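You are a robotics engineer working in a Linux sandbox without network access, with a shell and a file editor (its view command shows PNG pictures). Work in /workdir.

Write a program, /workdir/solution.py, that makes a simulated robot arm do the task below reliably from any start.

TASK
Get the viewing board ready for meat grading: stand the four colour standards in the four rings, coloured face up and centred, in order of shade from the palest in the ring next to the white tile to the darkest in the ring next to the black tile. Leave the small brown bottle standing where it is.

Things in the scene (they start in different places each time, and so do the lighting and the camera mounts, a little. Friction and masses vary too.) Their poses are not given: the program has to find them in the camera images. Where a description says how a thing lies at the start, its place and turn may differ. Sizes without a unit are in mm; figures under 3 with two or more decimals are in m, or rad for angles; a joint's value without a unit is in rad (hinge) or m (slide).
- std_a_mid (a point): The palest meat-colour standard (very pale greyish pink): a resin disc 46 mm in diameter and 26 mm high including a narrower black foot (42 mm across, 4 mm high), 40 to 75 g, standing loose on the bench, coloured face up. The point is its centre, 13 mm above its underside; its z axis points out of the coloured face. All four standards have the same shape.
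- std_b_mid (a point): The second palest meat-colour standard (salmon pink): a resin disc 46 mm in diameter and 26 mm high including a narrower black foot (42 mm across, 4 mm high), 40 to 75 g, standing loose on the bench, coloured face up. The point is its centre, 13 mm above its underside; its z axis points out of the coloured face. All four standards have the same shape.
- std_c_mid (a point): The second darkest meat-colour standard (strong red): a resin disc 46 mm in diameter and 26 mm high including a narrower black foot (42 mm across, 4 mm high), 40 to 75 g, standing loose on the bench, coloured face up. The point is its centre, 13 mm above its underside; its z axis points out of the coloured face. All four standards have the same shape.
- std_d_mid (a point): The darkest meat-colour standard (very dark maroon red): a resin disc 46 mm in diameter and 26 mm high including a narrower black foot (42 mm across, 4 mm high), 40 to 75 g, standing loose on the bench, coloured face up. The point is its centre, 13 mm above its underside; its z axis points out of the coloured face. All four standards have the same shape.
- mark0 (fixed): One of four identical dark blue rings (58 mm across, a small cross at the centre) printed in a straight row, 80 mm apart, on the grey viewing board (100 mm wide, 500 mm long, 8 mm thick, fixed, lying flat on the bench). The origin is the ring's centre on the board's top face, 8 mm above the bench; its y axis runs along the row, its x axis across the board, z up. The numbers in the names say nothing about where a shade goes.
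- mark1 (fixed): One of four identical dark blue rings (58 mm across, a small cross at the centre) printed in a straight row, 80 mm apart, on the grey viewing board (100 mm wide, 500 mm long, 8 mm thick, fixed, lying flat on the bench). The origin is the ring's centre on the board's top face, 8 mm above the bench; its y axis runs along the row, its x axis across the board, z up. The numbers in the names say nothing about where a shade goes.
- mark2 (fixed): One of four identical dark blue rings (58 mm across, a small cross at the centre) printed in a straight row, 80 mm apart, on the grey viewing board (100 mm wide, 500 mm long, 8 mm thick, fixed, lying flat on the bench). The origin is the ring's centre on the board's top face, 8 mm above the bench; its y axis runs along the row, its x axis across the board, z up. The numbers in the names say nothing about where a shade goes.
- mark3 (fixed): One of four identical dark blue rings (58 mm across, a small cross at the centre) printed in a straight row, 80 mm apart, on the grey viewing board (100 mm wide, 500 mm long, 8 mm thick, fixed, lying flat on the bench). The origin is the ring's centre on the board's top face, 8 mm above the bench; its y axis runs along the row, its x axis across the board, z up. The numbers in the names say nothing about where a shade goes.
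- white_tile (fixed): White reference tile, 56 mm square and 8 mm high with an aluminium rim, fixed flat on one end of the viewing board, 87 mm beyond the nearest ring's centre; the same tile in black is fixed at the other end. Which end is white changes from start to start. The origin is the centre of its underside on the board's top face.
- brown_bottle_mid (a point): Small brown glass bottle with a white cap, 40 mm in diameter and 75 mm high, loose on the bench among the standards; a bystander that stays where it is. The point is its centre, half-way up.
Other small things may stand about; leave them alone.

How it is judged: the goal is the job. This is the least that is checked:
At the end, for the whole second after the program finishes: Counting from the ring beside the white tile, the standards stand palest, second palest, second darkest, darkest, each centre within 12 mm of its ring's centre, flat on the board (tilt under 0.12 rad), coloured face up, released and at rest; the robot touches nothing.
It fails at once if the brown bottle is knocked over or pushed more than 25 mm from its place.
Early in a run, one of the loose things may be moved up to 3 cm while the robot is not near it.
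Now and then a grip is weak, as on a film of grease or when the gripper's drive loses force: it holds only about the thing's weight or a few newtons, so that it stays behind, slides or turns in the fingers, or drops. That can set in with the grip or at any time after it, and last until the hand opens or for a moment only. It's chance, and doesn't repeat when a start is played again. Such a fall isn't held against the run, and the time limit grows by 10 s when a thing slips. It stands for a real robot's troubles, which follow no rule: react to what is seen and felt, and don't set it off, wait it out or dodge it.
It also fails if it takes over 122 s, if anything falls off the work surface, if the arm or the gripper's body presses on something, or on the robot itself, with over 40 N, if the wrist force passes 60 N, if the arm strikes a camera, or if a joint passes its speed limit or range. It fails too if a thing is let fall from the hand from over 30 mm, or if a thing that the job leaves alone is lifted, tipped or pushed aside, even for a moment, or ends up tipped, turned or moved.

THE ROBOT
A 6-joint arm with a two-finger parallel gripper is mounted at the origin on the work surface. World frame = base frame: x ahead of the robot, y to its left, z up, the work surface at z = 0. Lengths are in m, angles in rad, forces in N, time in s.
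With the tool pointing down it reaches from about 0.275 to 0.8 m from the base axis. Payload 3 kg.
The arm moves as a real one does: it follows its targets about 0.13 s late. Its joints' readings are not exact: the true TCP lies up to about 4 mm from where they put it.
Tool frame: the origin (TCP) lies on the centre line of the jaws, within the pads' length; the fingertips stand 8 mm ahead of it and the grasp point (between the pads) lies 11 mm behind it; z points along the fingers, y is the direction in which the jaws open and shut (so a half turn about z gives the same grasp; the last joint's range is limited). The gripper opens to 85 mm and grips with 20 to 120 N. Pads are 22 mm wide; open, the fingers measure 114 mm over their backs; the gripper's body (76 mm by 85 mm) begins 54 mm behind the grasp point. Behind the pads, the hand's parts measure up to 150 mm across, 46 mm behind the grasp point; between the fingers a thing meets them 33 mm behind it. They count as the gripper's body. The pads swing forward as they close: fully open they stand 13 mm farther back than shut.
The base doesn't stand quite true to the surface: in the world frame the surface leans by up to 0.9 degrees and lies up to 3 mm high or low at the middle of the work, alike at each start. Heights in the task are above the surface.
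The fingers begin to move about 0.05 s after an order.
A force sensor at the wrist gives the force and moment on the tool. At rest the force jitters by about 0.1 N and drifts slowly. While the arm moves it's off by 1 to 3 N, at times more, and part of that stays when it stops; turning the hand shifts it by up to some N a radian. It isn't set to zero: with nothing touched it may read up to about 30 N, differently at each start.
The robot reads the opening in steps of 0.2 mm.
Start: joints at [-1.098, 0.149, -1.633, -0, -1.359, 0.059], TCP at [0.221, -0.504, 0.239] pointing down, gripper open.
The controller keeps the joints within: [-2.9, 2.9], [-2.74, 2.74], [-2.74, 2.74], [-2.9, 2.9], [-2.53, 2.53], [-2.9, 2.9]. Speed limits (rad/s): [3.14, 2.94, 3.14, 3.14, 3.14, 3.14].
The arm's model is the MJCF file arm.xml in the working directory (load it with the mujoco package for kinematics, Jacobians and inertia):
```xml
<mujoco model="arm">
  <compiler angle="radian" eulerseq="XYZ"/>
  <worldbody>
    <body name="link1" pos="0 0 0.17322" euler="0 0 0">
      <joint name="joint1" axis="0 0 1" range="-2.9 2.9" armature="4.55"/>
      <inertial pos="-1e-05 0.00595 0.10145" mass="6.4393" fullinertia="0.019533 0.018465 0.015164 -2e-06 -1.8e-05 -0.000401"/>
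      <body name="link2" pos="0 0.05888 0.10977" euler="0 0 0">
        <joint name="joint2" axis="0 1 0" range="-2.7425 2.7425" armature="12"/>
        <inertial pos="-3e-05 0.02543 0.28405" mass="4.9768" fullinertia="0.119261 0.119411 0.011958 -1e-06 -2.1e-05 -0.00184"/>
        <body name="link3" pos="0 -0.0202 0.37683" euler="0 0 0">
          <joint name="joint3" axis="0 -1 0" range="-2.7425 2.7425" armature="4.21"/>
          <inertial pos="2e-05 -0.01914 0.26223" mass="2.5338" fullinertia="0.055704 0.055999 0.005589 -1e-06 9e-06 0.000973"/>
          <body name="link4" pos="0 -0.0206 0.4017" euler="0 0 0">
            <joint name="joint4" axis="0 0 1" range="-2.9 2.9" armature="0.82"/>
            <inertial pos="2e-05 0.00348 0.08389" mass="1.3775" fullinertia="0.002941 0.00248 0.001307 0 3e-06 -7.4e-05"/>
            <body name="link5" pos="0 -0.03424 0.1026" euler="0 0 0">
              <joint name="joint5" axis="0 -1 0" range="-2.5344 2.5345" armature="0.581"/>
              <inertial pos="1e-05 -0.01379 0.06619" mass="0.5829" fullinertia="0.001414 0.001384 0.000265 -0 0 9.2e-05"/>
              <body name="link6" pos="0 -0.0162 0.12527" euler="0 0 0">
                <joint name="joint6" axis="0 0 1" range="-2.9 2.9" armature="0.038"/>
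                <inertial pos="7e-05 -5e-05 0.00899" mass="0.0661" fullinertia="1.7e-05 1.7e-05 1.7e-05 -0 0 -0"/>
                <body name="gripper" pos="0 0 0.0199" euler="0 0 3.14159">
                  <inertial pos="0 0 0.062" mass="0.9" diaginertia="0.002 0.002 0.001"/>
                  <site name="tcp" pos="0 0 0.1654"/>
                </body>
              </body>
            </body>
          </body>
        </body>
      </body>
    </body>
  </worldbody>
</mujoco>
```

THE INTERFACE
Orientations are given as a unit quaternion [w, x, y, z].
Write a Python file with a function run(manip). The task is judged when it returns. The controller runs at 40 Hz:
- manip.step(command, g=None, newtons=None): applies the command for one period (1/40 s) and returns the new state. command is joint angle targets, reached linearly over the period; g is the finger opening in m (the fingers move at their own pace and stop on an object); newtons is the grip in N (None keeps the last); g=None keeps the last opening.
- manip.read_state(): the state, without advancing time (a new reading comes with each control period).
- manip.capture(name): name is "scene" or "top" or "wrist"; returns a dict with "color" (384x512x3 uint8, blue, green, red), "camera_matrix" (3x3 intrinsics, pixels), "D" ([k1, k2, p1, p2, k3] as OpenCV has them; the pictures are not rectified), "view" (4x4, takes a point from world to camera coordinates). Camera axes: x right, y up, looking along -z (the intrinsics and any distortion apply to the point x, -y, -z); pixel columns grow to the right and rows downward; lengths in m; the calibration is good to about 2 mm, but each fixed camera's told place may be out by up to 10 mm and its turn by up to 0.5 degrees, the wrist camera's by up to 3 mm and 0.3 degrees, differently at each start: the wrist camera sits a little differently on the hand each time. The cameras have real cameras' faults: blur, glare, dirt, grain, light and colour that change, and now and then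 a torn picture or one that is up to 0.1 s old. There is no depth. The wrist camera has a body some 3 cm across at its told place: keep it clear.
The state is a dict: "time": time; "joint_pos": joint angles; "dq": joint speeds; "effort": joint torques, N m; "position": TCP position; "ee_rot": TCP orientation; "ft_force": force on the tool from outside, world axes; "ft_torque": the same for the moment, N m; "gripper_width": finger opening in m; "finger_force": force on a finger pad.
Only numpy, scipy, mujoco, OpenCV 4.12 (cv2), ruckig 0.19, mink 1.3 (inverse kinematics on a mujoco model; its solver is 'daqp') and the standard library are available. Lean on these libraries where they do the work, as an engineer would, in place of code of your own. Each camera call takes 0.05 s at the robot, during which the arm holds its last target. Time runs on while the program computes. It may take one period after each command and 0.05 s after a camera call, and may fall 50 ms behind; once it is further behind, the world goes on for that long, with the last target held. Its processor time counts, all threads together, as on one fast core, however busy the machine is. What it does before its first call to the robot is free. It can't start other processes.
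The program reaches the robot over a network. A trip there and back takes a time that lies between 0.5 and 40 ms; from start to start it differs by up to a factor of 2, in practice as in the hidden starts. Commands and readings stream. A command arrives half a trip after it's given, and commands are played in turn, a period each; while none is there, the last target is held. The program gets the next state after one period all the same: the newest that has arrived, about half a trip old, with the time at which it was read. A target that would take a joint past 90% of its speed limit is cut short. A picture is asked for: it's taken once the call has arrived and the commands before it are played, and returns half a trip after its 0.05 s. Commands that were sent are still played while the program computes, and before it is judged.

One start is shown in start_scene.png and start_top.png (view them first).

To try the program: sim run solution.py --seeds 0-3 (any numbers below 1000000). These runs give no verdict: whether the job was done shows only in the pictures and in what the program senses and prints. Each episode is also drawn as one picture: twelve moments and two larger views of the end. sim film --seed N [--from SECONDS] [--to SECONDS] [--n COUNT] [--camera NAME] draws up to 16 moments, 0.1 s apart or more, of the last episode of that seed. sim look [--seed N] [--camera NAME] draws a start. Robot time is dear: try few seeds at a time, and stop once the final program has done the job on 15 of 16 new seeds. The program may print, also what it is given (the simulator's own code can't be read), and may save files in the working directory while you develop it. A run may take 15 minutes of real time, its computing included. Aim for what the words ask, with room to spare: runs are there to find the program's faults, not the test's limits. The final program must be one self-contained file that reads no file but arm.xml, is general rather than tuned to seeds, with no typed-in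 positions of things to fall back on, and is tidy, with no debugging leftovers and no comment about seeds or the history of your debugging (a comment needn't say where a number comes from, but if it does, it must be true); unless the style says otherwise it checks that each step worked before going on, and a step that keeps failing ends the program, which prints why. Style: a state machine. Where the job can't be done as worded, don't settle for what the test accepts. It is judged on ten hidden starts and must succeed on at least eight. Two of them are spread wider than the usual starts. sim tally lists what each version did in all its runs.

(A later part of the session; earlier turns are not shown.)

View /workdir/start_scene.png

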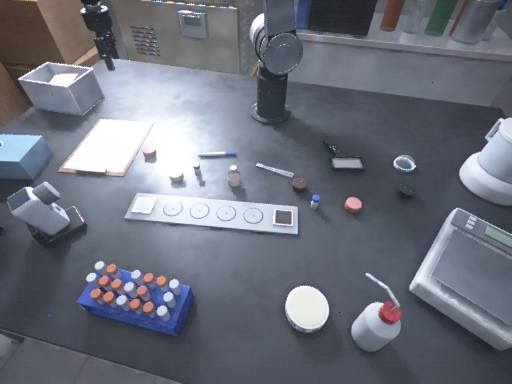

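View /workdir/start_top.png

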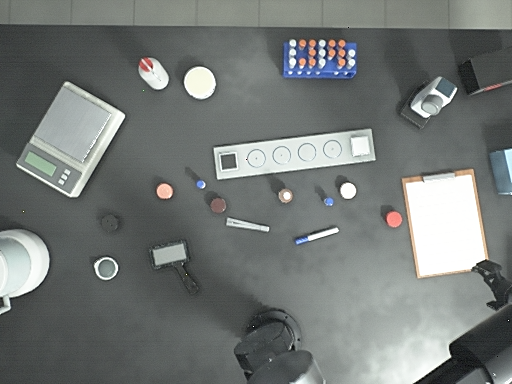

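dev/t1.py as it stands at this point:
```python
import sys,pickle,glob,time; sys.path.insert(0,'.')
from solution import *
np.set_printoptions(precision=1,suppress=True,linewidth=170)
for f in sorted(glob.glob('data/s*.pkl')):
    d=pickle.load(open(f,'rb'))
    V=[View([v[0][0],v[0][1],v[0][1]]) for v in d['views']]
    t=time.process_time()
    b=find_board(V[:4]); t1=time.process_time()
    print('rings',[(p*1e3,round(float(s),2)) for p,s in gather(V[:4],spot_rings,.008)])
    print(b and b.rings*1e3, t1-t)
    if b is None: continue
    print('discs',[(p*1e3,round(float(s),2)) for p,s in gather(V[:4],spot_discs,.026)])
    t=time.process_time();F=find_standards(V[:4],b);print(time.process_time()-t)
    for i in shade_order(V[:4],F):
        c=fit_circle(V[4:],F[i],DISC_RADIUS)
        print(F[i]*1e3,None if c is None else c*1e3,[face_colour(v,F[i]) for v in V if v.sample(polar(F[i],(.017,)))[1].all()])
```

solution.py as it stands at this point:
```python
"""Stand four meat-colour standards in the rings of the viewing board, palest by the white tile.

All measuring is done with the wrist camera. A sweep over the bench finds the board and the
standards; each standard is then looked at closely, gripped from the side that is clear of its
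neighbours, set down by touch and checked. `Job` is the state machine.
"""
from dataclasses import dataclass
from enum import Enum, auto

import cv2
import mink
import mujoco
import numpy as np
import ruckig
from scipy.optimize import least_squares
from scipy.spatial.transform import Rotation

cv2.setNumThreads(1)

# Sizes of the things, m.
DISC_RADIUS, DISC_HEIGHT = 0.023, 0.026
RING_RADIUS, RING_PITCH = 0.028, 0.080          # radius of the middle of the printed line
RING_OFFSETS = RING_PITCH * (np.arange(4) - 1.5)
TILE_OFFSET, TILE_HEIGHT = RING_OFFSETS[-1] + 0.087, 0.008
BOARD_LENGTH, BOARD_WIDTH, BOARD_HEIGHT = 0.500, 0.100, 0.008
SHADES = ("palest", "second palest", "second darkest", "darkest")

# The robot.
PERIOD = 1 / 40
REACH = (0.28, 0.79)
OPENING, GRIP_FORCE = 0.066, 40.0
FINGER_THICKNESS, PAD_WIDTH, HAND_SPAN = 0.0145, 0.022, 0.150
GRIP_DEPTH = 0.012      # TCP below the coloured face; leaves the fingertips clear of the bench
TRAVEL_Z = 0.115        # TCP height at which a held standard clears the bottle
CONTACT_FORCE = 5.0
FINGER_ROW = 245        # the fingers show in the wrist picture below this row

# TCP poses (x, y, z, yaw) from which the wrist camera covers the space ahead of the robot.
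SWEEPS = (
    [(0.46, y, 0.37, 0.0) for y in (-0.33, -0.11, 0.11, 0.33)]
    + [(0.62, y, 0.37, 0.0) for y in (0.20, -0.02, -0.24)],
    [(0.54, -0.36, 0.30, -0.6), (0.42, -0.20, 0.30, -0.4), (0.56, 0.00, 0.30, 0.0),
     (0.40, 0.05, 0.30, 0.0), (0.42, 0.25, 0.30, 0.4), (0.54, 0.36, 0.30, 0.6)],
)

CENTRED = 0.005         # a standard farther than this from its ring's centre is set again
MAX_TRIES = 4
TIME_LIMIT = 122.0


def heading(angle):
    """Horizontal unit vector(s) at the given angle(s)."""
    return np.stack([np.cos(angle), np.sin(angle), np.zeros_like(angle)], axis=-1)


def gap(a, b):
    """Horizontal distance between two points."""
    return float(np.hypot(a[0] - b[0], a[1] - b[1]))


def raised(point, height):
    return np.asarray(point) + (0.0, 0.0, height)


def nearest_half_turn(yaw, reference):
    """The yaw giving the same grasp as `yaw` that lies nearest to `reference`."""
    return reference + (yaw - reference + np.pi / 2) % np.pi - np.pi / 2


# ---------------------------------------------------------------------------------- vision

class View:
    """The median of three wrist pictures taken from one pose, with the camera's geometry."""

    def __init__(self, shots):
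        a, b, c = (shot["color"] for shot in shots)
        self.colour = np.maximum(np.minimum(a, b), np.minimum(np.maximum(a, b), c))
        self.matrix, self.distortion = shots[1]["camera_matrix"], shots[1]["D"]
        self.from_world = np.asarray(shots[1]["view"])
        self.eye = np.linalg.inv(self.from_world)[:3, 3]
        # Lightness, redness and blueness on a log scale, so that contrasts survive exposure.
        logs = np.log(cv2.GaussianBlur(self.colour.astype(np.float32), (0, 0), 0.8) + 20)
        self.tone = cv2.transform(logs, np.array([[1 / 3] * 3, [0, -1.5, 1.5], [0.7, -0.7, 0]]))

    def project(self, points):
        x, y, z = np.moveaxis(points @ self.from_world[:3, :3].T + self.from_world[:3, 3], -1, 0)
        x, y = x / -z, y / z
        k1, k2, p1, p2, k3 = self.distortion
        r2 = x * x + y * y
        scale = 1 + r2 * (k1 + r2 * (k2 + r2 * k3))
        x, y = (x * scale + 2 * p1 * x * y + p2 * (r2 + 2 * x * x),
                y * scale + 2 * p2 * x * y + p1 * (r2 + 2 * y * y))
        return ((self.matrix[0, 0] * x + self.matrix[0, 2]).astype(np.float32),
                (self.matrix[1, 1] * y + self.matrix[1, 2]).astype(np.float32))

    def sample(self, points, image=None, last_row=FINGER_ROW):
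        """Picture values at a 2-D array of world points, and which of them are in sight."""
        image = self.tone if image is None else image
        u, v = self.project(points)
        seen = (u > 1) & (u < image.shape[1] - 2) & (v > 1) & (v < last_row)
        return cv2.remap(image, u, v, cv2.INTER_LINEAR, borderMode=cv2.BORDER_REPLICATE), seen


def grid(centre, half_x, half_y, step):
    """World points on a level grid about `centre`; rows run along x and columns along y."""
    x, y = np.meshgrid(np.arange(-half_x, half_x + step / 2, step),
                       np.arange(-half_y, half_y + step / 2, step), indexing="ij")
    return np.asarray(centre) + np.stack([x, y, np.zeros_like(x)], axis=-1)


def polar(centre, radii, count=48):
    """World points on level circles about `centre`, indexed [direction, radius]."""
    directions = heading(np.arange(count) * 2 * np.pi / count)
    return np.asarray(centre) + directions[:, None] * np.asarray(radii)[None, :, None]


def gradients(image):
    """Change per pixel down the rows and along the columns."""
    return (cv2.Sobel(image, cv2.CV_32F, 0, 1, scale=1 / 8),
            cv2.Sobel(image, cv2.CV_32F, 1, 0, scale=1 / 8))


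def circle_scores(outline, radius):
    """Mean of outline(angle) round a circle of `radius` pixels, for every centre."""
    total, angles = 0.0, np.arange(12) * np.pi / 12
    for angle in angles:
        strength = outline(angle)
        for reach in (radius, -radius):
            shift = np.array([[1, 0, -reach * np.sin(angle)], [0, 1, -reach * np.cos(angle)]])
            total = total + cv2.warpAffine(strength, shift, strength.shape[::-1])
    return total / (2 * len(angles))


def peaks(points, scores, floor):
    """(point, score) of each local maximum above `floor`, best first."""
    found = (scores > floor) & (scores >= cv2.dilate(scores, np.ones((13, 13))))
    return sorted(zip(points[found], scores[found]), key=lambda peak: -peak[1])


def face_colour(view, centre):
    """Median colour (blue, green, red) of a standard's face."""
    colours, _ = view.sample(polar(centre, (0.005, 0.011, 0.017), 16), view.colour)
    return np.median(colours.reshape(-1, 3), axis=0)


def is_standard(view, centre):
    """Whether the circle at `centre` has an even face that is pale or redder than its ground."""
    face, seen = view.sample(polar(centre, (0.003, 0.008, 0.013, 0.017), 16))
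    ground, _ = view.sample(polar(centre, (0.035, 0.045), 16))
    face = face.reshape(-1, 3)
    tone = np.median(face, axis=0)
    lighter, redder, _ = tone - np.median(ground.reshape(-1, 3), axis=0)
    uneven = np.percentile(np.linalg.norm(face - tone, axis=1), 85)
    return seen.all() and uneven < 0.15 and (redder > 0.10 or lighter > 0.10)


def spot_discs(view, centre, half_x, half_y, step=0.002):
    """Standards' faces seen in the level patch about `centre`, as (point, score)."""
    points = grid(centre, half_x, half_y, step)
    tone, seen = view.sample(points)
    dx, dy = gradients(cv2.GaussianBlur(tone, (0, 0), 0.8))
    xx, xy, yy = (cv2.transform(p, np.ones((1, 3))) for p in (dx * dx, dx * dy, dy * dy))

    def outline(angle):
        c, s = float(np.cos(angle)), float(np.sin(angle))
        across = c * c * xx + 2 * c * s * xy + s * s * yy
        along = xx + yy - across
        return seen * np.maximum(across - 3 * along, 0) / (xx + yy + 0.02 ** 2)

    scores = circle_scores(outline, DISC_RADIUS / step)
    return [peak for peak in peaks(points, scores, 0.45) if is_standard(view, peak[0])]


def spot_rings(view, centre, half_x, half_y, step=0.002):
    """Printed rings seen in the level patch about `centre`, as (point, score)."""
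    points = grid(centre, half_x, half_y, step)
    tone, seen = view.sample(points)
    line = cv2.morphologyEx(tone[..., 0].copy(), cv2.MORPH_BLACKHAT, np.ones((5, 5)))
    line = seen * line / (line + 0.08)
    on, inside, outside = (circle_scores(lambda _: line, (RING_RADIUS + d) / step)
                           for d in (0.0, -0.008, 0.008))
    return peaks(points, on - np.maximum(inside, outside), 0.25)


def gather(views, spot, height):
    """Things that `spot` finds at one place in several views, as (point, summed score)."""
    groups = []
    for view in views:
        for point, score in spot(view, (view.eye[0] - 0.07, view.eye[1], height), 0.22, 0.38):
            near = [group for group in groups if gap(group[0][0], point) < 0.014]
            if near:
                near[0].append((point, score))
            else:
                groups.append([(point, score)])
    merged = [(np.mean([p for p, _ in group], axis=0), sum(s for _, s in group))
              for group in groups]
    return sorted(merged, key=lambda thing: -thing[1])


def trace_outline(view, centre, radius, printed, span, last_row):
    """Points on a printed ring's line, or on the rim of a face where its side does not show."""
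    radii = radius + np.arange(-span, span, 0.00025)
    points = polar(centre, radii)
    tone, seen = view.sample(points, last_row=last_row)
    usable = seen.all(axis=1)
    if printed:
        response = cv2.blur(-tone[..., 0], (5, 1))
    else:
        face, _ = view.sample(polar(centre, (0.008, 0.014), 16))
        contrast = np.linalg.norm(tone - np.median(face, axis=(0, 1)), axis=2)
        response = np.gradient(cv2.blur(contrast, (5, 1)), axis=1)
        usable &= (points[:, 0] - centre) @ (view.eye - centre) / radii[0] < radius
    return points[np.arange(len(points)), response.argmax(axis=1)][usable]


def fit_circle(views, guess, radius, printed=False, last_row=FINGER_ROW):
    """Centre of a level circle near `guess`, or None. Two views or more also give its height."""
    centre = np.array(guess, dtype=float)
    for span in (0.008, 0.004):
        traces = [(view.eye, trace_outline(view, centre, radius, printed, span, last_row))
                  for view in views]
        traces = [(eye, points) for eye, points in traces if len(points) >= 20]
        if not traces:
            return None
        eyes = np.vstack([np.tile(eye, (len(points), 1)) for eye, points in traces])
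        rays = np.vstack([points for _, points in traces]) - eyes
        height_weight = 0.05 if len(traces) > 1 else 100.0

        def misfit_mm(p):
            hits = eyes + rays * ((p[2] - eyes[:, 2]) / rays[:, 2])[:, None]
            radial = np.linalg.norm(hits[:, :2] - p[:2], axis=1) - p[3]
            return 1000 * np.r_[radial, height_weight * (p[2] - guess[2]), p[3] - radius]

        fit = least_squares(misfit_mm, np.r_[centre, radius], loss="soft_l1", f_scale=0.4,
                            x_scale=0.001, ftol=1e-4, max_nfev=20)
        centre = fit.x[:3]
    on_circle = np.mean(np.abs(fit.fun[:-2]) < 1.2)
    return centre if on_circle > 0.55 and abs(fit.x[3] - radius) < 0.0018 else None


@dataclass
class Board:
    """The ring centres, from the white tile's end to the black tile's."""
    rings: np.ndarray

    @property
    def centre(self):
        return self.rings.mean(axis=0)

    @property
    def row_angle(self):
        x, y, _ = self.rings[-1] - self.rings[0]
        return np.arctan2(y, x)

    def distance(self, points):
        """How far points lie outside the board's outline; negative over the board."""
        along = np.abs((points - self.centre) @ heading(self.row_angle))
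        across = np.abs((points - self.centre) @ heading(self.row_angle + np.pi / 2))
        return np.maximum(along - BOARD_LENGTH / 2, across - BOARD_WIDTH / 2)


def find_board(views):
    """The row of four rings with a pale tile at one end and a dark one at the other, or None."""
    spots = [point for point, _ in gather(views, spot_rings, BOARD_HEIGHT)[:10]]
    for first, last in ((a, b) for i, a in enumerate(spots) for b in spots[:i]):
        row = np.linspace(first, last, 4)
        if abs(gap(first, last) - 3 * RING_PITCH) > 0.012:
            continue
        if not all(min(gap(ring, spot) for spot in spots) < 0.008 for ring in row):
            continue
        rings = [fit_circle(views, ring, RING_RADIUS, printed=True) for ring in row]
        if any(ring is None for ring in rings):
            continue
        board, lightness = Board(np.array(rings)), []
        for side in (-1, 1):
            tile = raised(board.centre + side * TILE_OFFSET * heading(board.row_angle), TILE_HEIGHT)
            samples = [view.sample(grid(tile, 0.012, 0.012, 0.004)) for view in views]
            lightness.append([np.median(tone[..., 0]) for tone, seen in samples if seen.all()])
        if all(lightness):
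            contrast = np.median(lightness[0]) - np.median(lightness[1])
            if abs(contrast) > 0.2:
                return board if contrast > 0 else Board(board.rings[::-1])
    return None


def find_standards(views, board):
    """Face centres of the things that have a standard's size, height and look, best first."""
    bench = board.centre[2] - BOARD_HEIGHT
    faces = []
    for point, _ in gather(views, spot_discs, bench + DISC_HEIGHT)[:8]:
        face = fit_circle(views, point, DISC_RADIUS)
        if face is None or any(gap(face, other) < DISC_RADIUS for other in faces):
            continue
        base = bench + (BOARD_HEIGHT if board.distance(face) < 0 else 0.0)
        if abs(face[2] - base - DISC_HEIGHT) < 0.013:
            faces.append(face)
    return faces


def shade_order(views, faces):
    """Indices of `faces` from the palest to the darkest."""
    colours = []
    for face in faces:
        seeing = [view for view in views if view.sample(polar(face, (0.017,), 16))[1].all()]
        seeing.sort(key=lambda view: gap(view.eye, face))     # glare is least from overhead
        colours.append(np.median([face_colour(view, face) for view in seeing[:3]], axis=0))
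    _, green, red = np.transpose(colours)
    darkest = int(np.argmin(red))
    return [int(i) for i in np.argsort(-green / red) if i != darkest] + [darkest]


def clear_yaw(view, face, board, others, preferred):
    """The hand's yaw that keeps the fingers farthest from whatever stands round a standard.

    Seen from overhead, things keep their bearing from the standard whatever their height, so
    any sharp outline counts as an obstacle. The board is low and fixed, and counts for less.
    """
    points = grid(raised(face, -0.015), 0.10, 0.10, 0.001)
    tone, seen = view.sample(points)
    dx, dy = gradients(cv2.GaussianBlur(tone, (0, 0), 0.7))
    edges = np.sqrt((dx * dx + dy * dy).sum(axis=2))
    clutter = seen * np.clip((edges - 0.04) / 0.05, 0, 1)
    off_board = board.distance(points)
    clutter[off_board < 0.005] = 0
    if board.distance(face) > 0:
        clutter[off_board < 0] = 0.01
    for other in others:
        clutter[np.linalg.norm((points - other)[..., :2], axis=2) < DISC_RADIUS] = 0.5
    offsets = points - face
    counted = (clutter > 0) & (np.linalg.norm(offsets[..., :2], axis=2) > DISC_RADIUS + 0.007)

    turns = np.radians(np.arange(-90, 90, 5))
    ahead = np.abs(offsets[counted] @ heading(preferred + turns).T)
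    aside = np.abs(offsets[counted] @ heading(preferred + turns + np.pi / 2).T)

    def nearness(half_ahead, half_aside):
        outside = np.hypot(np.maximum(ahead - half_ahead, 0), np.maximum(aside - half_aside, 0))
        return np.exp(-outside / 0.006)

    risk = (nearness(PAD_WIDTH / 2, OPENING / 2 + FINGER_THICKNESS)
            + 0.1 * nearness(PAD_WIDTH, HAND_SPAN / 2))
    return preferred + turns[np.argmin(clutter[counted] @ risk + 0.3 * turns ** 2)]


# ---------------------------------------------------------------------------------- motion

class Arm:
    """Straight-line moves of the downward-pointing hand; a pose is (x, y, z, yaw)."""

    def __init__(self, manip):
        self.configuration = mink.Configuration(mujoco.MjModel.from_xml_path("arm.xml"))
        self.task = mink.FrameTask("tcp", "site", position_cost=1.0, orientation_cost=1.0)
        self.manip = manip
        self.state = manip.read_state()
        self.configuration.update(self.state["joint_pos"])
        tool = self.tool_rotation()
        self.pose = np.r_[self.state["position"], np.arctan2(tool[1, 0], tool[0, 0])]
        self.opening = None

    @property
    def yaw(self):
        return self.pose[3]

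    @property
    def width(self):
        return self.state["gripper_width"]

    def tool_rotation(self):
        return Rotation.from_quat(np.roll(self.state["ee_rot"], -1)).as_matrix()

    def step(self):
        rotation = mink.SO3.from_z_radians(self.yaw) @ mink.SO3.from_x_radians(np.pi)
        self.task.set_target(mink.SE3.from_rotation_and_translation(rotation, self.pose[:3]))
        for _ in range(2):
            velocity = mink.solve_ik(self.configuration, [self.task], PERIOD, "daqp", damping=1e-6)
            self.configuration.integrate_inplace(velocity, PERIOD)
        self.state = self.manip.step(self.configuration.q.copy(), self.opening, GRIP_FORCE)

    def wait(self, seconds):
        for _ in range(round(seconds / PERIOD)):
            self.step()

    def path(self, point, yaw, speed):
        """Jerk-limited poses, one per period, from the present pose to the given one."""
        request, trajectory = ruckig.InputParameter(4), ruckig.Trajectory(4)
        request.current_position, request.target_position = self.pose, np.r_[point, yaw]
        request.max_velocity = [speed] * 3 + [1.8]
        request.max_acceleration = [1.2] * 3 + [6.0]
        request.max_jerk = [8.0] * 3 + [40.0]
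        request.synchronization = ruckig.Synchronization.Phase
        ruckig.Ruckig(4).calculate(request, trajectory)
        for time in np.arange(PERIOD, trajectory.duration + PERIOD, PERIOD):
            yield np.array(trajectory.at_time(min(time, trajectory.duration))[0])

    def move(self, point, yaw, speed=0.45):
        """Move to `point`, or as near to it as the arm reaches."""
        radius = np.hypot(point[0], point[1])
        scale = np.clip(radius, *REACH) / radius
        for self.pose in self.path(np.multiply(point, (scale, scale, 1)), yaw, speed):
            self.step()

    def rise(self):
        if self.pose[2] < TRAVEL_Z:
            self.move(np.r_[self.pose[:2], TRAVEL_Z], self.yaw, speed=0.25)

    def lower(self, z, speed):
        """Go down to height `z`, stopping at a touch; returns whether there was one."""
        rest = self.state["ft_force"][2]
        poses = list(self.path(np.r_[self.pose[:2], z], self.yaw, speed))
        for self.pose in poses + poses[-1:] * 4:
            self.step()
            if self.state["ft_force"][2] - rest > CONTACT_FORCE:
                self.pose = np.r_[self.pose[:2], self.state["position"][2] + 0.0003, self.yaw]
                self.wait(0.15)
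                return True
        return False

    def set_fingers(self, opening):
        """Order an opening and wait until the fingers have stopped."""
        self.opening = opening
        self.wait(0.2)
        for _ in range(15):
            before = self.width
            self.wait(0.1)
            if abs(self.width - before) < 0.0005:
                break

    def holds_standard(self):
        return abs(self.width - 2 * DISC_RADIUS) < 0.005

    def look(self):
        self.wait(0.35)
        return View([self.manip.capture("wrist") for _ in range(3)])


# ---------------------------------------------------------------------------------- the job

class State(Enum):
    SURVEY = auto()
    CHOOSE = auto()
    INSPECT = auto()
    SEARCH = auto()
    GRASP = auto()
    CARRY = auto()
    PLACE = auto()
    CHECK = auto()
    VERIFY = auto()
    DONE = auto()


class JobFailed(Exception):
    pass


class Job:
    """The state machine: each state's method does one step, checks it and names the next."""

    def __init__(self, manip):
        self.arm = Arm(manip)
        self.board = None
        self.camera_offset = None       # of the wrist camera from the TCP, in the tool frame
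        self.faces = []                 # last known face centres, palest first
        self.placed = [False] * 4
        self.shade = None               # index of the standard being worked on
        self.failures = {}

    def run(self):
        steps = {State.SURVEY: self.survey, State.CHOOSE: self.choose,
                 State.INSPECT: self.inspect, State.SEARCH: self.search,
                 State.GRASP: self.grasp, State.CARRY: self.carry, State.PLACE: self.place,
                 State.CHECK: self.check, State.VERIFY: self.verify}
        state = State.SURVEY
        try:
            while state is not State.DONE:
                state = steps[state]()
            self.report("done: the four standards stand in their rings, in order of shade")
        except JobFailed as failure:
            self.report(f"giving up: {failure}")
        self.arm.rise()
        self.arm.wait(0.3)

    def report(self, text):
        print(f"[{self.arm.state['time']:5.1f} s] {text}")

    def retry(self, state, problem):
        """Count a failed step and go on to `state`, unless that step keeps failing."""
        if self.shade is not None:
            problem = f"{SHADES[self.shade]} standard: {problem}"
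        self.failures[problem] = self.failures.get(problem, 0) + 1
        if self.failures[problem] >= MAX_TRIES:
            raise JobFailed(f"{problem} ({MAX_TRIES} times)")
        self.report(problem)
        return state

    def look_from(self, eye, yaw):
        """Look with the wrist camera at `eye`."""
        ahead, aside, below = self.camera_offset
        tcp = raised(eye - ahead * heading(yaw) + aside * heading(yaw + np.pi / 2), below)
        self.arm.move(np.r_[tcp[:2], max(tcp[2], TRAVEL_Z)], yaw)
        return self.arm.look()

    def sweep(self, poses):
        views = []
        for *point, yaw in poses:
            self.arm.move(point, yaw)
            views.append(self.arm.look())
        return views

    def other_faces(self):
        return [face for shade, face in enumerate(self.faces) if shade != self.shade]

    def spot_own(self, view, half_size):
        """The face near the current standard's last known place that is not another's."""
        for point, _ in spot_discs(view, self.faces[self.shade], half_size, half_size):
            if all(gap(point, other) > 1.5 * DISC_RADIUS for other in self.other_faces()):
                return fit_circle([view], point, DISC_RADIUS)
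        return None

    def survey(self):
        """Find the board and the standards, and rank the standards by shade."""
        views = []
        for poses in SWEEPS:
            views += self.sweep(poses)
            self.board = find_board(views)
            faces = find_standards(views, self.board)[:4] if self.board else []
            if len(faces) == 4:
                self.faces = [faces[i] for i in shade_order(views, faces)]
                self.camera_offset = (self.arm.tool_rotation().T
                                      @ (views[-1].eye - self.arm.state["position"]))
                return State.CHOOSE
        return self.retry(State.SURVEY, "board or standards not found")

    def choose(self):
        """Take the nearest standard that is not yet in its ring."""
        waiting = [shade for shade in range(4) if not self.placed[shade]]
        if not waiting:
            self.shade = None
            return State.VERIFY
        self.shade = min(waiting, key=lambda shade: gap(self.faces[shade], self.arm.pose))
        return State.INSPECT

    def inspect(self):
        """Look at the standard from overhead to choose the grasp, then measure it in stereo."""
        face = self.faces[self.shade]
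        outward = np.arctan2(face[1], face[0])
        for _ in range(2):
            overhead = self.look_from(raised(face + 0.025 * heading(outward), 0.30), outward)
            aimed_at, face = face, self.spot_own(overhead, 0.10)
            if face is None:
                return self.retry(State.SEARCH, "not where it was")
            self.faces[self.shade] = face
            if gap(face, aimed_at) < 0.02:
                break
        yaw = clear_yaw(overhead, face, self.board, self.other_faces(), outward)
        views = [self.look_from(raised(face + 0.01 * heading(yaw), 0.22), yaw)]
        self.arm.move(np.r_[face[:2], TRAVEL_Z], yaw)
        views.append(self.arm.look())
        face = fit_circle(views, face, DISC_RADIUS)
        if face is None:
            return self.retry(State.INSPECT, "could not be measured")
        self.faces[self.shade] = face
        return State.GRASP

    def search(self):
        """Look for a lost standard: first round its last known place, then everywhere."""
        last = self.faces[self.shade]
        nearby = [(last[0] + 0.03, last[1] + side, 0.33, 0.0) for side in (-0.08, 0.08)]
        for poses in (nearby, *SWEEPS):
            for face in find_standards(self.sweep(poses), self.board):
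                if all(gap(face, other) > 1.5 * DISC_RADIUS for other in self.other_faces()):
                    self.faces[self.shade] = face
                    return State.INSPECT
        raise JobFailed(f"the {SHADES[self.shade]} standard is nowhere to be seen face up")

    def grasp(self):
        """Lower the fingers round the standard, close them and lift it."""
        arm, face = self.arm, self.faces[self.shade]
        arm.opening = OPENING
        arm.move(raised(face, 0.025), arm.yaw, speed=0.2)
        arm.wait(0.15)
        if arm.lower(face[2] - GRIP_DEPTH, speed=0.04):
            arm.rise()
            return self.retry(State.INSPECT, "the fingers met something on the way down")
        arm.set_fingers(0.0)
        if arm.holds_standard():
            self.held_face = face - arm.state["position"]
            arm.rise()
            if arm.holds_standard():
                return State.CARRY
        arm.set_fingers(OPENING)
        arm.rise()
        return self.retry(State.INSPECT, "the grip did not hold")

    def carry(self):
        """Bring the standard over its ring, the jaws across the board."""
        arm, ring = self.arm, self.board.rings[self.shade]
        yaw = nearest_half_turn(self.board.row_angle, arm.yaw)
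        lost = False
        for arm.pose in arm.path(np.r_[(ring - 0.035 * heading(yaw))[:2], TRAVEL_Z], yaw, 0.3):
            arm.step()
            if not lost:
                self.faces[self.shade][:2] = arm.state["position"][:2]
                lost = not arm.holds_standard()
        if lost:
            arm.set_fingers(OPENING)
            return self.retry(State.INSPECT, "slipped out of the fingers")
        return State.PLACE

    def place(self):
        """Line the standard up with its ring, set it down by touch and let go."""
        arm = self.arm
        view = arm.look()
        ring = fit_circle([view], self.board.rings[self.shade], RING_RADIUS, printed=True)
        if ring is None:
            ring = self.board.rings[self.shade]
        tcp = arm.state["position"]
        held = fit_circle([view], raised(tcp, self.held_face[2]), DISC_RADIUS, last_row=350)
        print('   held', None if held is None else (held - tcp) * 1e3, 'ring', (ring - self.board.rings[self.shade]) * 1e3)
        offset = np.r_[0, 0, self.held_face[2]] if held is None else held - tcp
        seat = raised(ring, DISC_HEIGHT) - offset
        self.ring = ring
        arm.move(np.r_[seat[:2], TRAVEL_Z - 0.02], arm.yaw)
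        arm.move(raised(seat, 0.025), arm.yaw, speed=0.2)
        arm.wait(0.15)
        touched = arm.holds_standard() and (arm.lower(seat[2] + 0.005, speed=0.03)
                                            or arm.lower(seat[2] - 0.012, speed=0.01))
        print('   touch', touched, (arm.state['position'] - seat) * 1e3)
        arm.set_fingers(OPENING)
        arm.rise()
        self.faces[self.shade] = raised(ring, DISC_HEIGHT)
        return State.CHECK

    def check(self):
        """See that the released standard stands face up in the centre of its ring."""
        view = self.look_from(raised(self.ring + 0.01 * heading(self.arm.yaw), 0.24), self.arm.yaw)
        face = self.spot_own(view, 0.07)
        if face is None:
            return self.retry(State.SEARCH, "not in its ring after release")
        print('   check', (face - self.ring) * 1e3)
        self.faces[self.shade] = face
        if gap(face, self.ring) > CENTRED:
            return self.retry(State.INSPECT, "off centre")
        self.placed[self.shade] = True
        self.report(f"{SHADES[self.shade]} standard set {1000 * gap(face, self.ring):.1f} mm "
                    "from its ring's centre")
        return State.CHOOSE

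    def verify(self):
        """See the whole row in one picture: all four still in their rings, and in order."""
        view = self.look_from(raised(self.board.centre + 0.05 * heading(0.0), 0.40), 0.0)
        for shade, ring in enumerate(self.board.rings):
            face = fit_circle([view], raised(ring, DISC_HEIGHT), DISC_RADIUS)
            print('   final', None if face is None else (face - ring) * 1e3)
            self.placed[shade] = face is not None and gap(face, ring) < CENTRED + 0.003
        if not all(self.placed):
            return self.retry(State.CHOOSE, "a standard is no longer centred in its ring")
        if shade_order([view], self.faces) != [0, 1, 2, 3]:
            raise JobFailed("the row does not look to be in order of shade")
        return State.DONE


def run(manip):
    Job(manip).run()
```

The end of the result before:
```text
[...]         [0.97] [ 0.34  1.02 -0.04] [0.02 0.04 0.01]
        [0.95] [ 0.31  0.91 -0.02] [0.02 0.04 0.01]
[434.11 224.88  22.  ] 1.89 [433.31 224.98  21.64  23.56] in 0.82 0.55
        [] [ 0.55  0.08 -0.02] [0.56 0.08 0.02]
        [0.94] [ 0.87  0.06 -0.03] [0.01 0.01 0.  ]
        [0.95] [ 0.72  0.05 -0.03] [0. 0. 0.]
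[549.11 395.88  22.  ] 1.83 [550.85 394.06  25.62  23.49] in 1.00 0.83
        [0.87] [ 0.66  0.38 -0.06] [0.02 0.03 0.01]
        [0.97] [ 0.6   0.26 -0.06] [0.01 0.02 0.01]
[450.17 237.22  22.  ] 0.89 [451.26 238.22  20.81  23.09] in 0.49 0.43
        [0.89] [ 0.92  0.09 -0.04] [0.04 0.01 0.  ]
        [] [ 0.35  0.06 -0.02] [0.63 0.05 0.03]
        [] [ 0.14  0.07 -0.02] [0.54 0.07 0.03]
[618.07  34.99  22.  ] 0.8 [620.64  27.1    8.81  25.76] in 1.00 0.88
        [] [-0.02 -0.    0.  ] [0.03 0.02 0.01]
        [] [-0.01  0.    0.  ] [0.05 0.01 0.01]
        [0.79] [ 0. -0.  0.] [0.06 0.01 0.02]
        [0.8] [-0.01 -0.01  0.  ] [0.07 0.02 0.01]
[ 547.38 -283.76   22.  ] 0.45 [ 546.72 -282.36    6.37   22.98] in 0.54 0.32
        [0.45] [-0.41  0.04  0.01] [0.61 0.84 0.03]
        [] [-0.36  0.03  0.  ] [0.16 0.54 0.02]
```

```bash
cd /workdir; python - <<'E'
s=open('solution.py').read()
a=s.index('def face_colour'); b=s.index('def is_standard')
s=s[:a]+'''def median_tone(view, points):
    return np.median(view.sample(points)[0].reshape(-1, 3), axis=0)


def ground_tone(view, face):
    return median_tone(view, polar(face, (0.035, 0.045), 16))


'''+s[b:]
s=s.replace('''    ground, _ = view.sample(polar(centre, (0.035, 0.045), 16))
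''','').replace("tone - np.median(ground.reshape(-1, 3), axis=0)","tone - ground_tone(view, centre)")
s=s.replace("peaks(points, scores, 0.45) if","peaks(points, scores, 0.55) if")
s=s.replace('''        face, _ = view.sample(polar(centre, (0.008, 0.014), 16))
        contrast = np.linalg.norm(tone - np.median(face, axis=(0, 1)), axis=2)
''','''        face = median_tone(view, polar(centre, (0.008, 0.014), 16))
        contrast = np.linalg.norm(tone - face, axis=2)
''')
s=s.replace("sum(s for _, s in group))","sum(s ** 4 for _, s in group))").replace("as (point, summed score)","as (point, weight), best first")
s=s.replace("on_circle > 0.55 and abs(fit.x[3] - radius) < 0.0018","on_circle > 0.65 and abs(fit.x[3] - radius) < 0.0017")
a=s.index('def shade_order'); b=s.index('def clear_yaw')
s=s[:a]+'''def shade(views, face):
    """A standard's (brightness, redness).

    Glare and overexposure only ever wash colour out, so the redness is the most that any view
    shows, on the face or on the shaded side.
    """
    brightness, redness = [], []
    for view in views:
        top = polar(face, (0.005, 0.011, 0.017), 16)
        if not view.sample(top)[1].all():
            continue
        tone, ground = median_tone(view, top), ground_tone(view, face)
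        brightness.append(tone[0] + 0.4 * tone[1] - 0.5 * ground[0])
        redness.append(tone[1] - ground[1])
        x, y, z = view.eye - face
        if np.hypot(x, y) > 0.3 * z:
            facing = heading(np.arctan2(y, x) + np.linspace(-0.5, 0.5, 7))
            side = raised(face + DISC_RADIUS * facing, -0.011)
            redness.append(median_tone(view, side[None])[1] - ground[1])
    return np.median(brightness), max(redness)


def shade_order(views, faces):
    """Indices of `faces` from the palest to the darkest."""
    brightness, redness = np.transpose([shade(views, face) for face in faces])
    darkest = int(np.argmin(brightness))
    return [int(i) for i in np.argsort(redness) if i != darkest] + [darkest]


'''+s[b:]
s=s.replace("def shade(views","def measure_shade(views").replace("[shade(views, face)","[measure_shade(views, face)")
open('solution.py','w').write(s)
E
cat > dev/t1.py <<'E'
import sys,pickle,glob,time; sys.path.insert(0,'.')
import solution as S
from solution import *
ls=S.least_squares
last={}
def lsq(*a,**k):
    r=ls(*a,**k); last['r']=r; return r
S.least_squares=lsq
np.set_printoptions(precision=2,suppress=True,linewidth=170)
rows=[]
for f in sorted(glob.glob('data/s*.pkl')):
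    d=pickle.load(open(f,'rb'))
    V=[View([v[0][0],v[0][1],v[0][1]]) for v in d['views']]
    b=find_board(V[:4]+V[7:]); print(last['r'].x*1e3)
    if b is None: continue
    F=find_standards(V[:7],b)
    row=[]
    for i in shade_order(V[:7],F):
        print(F[i]*1e3,np.array(measure_shade(V[:7],F[i])),np.array([measure_shade([v],F[i]) for v in V[:7] if v.sample(polar(F[i],(.018,)))[1].all()]).ravel())
        v=min([v for v in V[:7] if v.sample(polar(F[i],(.018,)))[1].all()],key=lambda v:gap(v.eye,F[i])+v.eye[2]/2)
        y=clear_yaw(v,F[i],b,[g for g in F if g is not F[i]],0.)
        pts=grid(raised(F[i],-.015),.1,.1,.001)
        im,seen=v.sample(pts,v.colour); tone,_=v.sample(pts)
        dx,dy=gradients(cv2.GaussianBlur(tone,(0,0),.7)); e=np.clip((np.sqrt((dx*dx+dy*dy).sum(2))-.04)/.05,0,1)*seen
        im=im.copy(); h=heading(y+np.pi/2)*47
        cv2.line(im,(int(100+h[1]),int(100+h[0])),(int(100-h[1]),int(100-h[0])),(0,255,0),1)
        row+=[im[::-1,::-1],cv2.cvtColor((e*255).astype('u1'),8)[::-1,::-1]]
    while len(row)<8: row.append(row[0]*0)
    rows.append(np.hstack(row[:8]))
cv2.imwrite('pics/clr.png',np.vstack(rows))
E
python dev/t1.py
```

View /workdir/pics/clr.png

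```text
[667.63  54.7    5.87  27.82]
[517.78  49.04  22.86] [3.17 0.13] [3.17 0.13 3.17 0.07 3.3  0.11 3.14 0.08]
[476.13 -39.37  20.9 ] [3.1  1.08] [2.99 1.04 3.1  0.91 3.11 0.97 3.1  0.92 3.13 1.08]
[598.72  81.16   3.28  27.8 ]
[ 422.   -182.79   21.57] [3.16 0.13] [3.21 0.12 3.15 0.13 3.18 0.13 3.08 0.13]
[452.26 297.63  19.49] [3.15 0.53] [3.15 0.5  3.16 0.27 3.09 0.53]
[469.53 172.16  20.66] [2.61 0.45] [2.51 0.43 2.64 0.3  2.55 0.29 2.68 0.31 2.61 0.45]
[668.1  161.89   7.37  27.83]
[ 425.61 -237.47   24.14] [3.15 0.14] [3.12 0.14 3.15 0.12 3.17 0.1 ]
[ 464.79 -104.51   24.23] [3.12 0.46] [3.1  0.46 3.12 0.35 3.19 0.41 3.19 0.43 3.08 0.37]
[411.3  358.32  21.63] [3.06 0.74] [3.07 0.74 3.04 0.63]
[520.73  95.2   23.18] [2.59 0.3 ] [2.64 0.27 2.58 0.3  2.59 0.3  2.59 0.28 2.56 0.29]
[578.71 158.71   2.82  27.76]
[ 400.2  -130.35   20.07] [3.19 0.15] [3.19 0.11 3.21 0.15 3.02 0.11]
[393.83  -4.4   27.45] [2.66 0.2 ] [2.61 0.2  2.71 0.2 ]
[ 412.84 -336.39   20.7 ] [3.15 0.53] [3.14 0.51 3.15 0.53]
[464.05 121.23  19.86] [3.08 1.01] [3.07 1.01 3.09 0.88 3.08 1.01 3.12 1.   3.08 0.99]
[477.83 312.12  18.47] [2.6  0.35] [2.6  0.35 2.57 0.32 2.65 0.35]
[667.84 178.45   4.82  27.86]
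[ 499.11 -242.17   24.06] [3.23 0.11] [3.22 0.07 3.23 0.11 3.23 0.05]
[441.76 365.53  17.8 ] [3.13 0.51] [3.11 0.51 3.13 0.41 3.13 0.49]
[ 439.01 -163.91   21.54] [3.08 1.12] [3.05 0.95 3.1  1.03 3.07 1.12 3.09 1.01]
[465.4  173.57  20.67] [2.53 0.35] [2.6  0.35 2.53 0.26 2.49 0.35 2.5  0.35 2.56 0.32]
[624.03 106.7    7.34  27.82]
[433.82 224.8   22.91] [3.16 0.13] [2.86 0.08 3.24 0.11 3.16 0.13 3.16 0.11]
[550.79 393.95  25.48] [3.15 0.49] [3.17 0.49 3.13 0.25]
[ 522.7  -295.58   26.4 ] [3.06 1.01] [3.06 1.01 3.05 0.91 3.11 0.82]
[ 496.62 -166.32   24.3 ] [2.57 0.34] [2.49 0.18 2.54 0.25 2.66 0.25 2.6  0.34]
```

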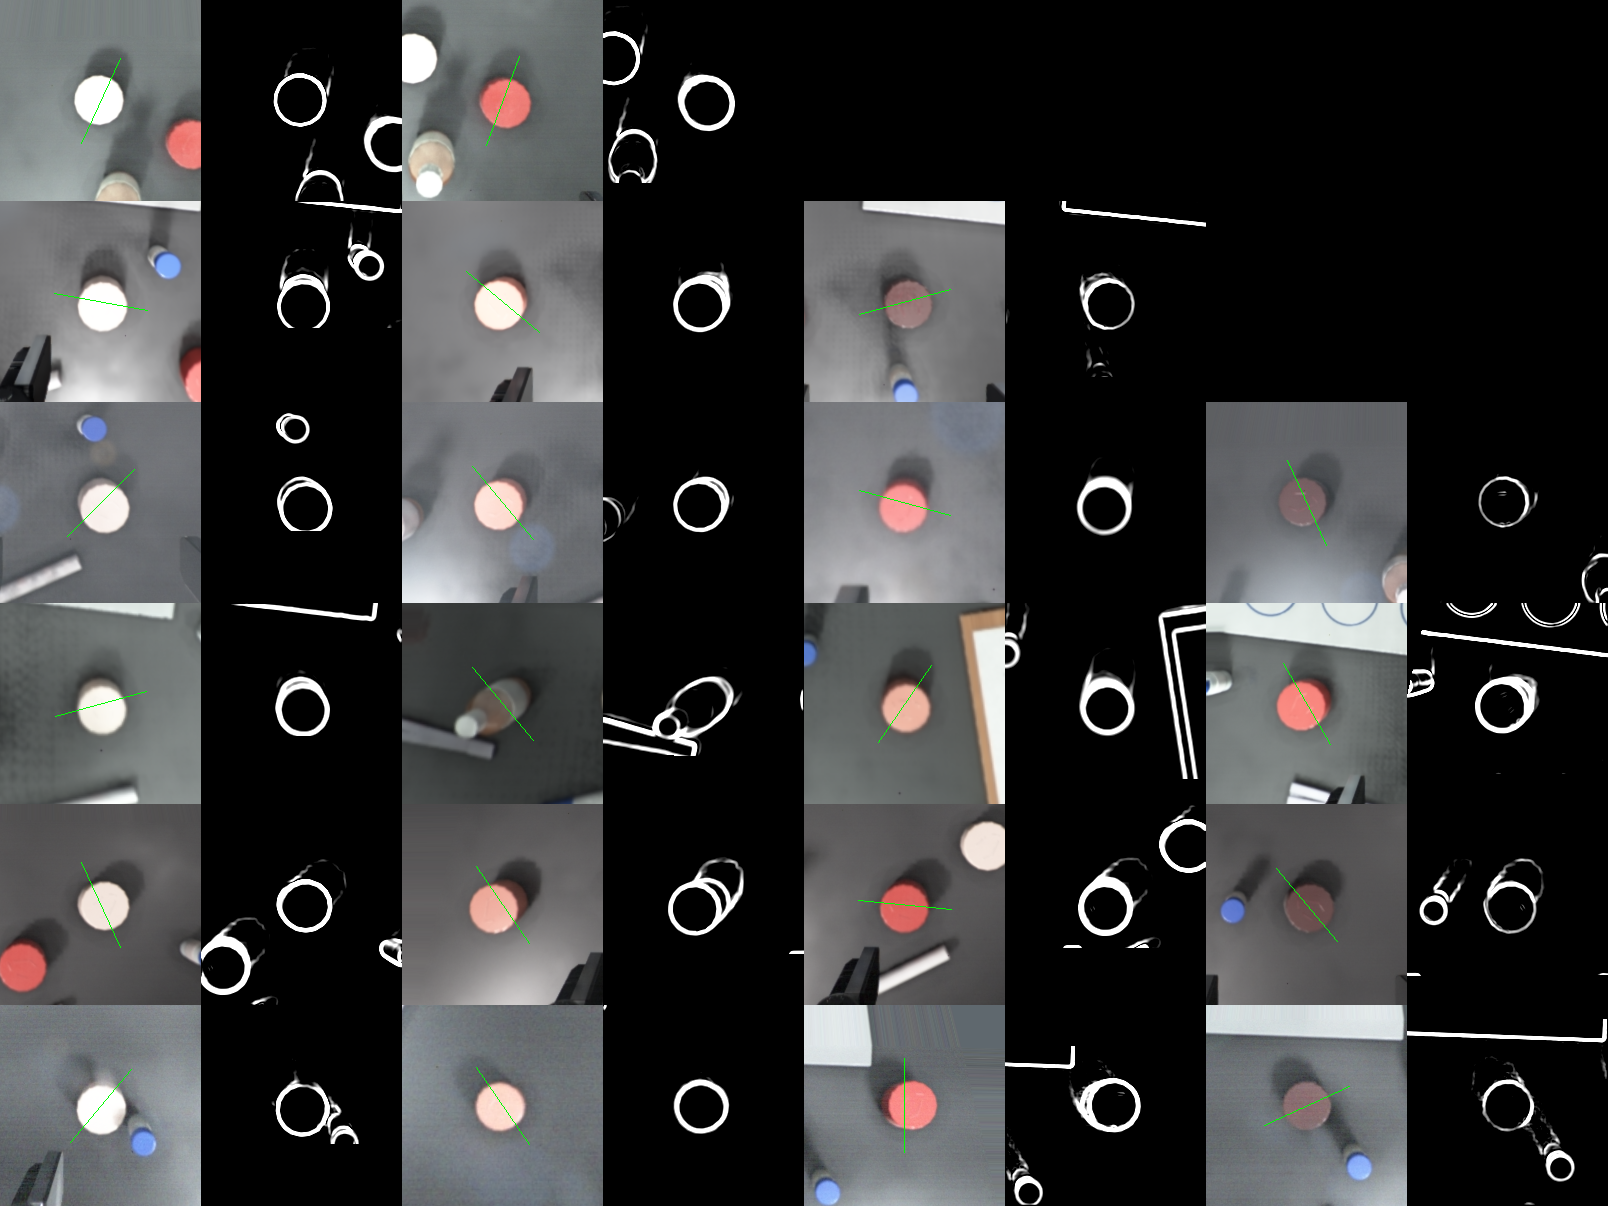

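```bash
cd /workdir; python - <<'E'
s=open('solution.py').read()
s=s.replace("on_circle > 0.65 and abs(fit.x[3] - radius) < 0.0017","on_circle > 0.68 and -0.0012 < fit.x[3] - radius < 0.0018")
s=s.replace('''    clutter = seen * np.clip((edges - 0.04) / 0.05, 0, 1)
''','''    excess = tone - np.median(tone[seen], axis=0)
    unlike_shadow = (excess[..., 0] > 0.2) | (np.linalg.norm(excess[..., 1:], axis=2) > 0.15)
    weight = np.maximum(cv2.dilate(unlike_shadow.astype(np.float32), np.ones((3, 3))), 0.02)
    clutter = seen * weight * np.clip((edges - 0.04) / 0.05, 0, 1)
''')
s=s.replace("DISC_RADIUS + 0.007)","DISC_RADIUS + 0.009)").replace("-outside / 0.006","-outside / 0.008").replace("+ 0.1 * nearness","+ 0.25 * nearness")
s=s.replace("any sharp outline counts as an obstacle. The board is low and fixed, and counts for less.","any sharp outline counts as an obstacle. What may be a shadow counts for little, and so\n    does the board, which is low and fixed.")
s=s.replace('''    """Indices of `faces` from the palest to the darkest."""''','''    """Indices of the four `faces` from the palest to the darkest, or None if that is unclear."""''')
s=s.replace('''    return [int(i) for i in np.argsort(redness) if i != darkest] + [darkest]
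''','''    paler = [int(i) for i in np.argsort(redness) if i != darkest]
    if brightness[paler].min() - brightness[darkest] < 0.15 or np.diff(redness[paler]).min() < 0.08:
        return None
    return paler + [darkest]
''')
s=s.replace('''            if len(faces) == 4:
                self.faces = [faces[i] for i in shade_order(views, faces)]
''','''            order = shade_order(views, faces) if len(faces) == 4 else None
            if order:
                self.faces = [faces[i] for i in order]
''')
open('solution.py','w').write(s)
E
cat > dev/rec.py <<'E'

import pickle, time as _t
_run = run
class _Rec:
    def __init__(s,m): s.m=m; s.shots=[]; s.log=[]; s.msgs=[]
    def read_state(s): return s.m.read_state()
    def step(s,q,g=None,n=None):
        r=s.m.step(q,g,n); s.log.append((g,r)); return r
    def capture(s,n):
        c=s.m.capture(n); s.shots.append((s.m.read_state()['time'],c)); return c
def run(manip):
    np.set_printoptions(precision=1,suppress=True,linewidth=170)
    r=_Rec(manip); tag=_t.time_ns()%10**12; print('tag',tag)
    try: _run(r)
    finally: pickle.dump({'shots':r.shots,'log':r.log},open(f'data/r{tag}.pkl','wb'))
E
cat > dev/go.sh <<'E'
cd /workdir; cat solution.py dev/rec.py > dev/trial.py; sim run dev/trial.py --seeds $1
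E
time sh dev/go.sh 6-6
```

```text
seed 6: stopped at 91.15 s: the program stopped with an error, or used up its computing time (91.15 s, 1.61 s of it while the program computed)
  peaks (forces smoothed over 0.04 s; joint_speed as a share of its limit): {'wrist_N': 22.12, 'joint_speed': 0.7}
  printed:
    Traceback (most recent call last):
      File "/workdir/dev/trial.py", line 704, in run
        finally: pickle.dump({'shots':r.shots,'log':r.log},open(f'data/r{tag}.pkl','wb'))
                 ~~~~~~~~~~~^^^^^^^^^^^^^^^^^^^^^^^^^^^^^^^^^^^^^^^^^^^^^^^^^^^^^^^^^^^^^
    OSError: [Errno 27] File too large
    tag 821266946570
       held [ 1.5  0.3 12. ] ring [ 2.4  1.1 -0. ]
       touch True [-0.   0.2 -1.8]
       check [-0.1  0.6 26. ]
    [ 35.8 s] second palest standard set 0.6 mm from its ring's centre
       held None ring [ 2.7  0.9 -0. ]
       touch True [-0.   0.4 -1.8]
       check [ 2.2  1.4 26. ]
    [ 50.7 s] darkest standard set 2.6 mm from its ring's centre
       held [ 2.1 -0.3 12. ] ring [ 2.7  0.9 -0. ]
       touch True [-0.   0.2 -1.6]
       check [-0.3  0.8 26. ]
    [ 65.7 s] palest standard set 0.9 mm from its ring's centre
    [ 74.7 s] second darkest standard: the grip did not hold
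       held [-2.4 -0.2 12. ] ring [-1.9  0.6 -0. ]
       touch True [-0.  -0.   5.9]
       check [-0.   1.3 26. ]
    [ 88.8 s] second darkest standard set 1.3 mm from its ring's centre
       final [-0.   0.9 26. ]
       final [ 1.4  0.7 26. ]
       final [ 0.8  0.7 26. ]
       final [ 3.1 -0.  26. ]
    [ 90.7 s] done: the four standards stand in their rings, in order of shade
seed 6 drawn, picture: /workdir/pics/film_19_6.png
1 run

real	4m20.316s
user	0m0.068s
sys	0m0.020s
```

View /workdir/pics/film_19_6.png

```bash
cd /workdir; ls -la data/r*; wc -l solution.py
```

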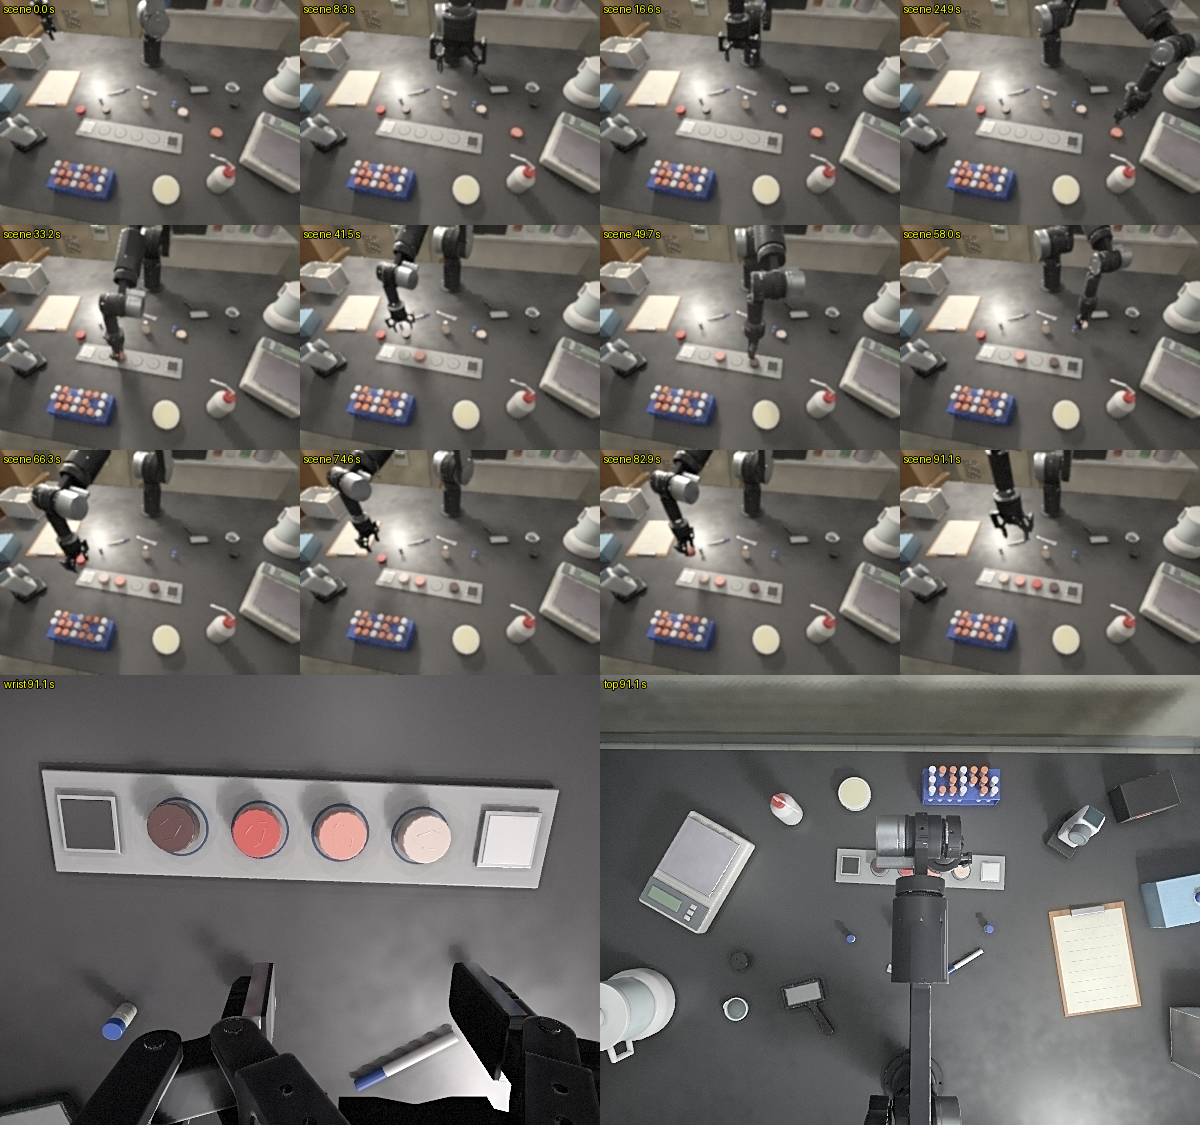

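```text
-rw-r--r-- 1 agent agent 67108864 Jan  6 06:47 data/r821266946570.pkl
689 solution.py
```

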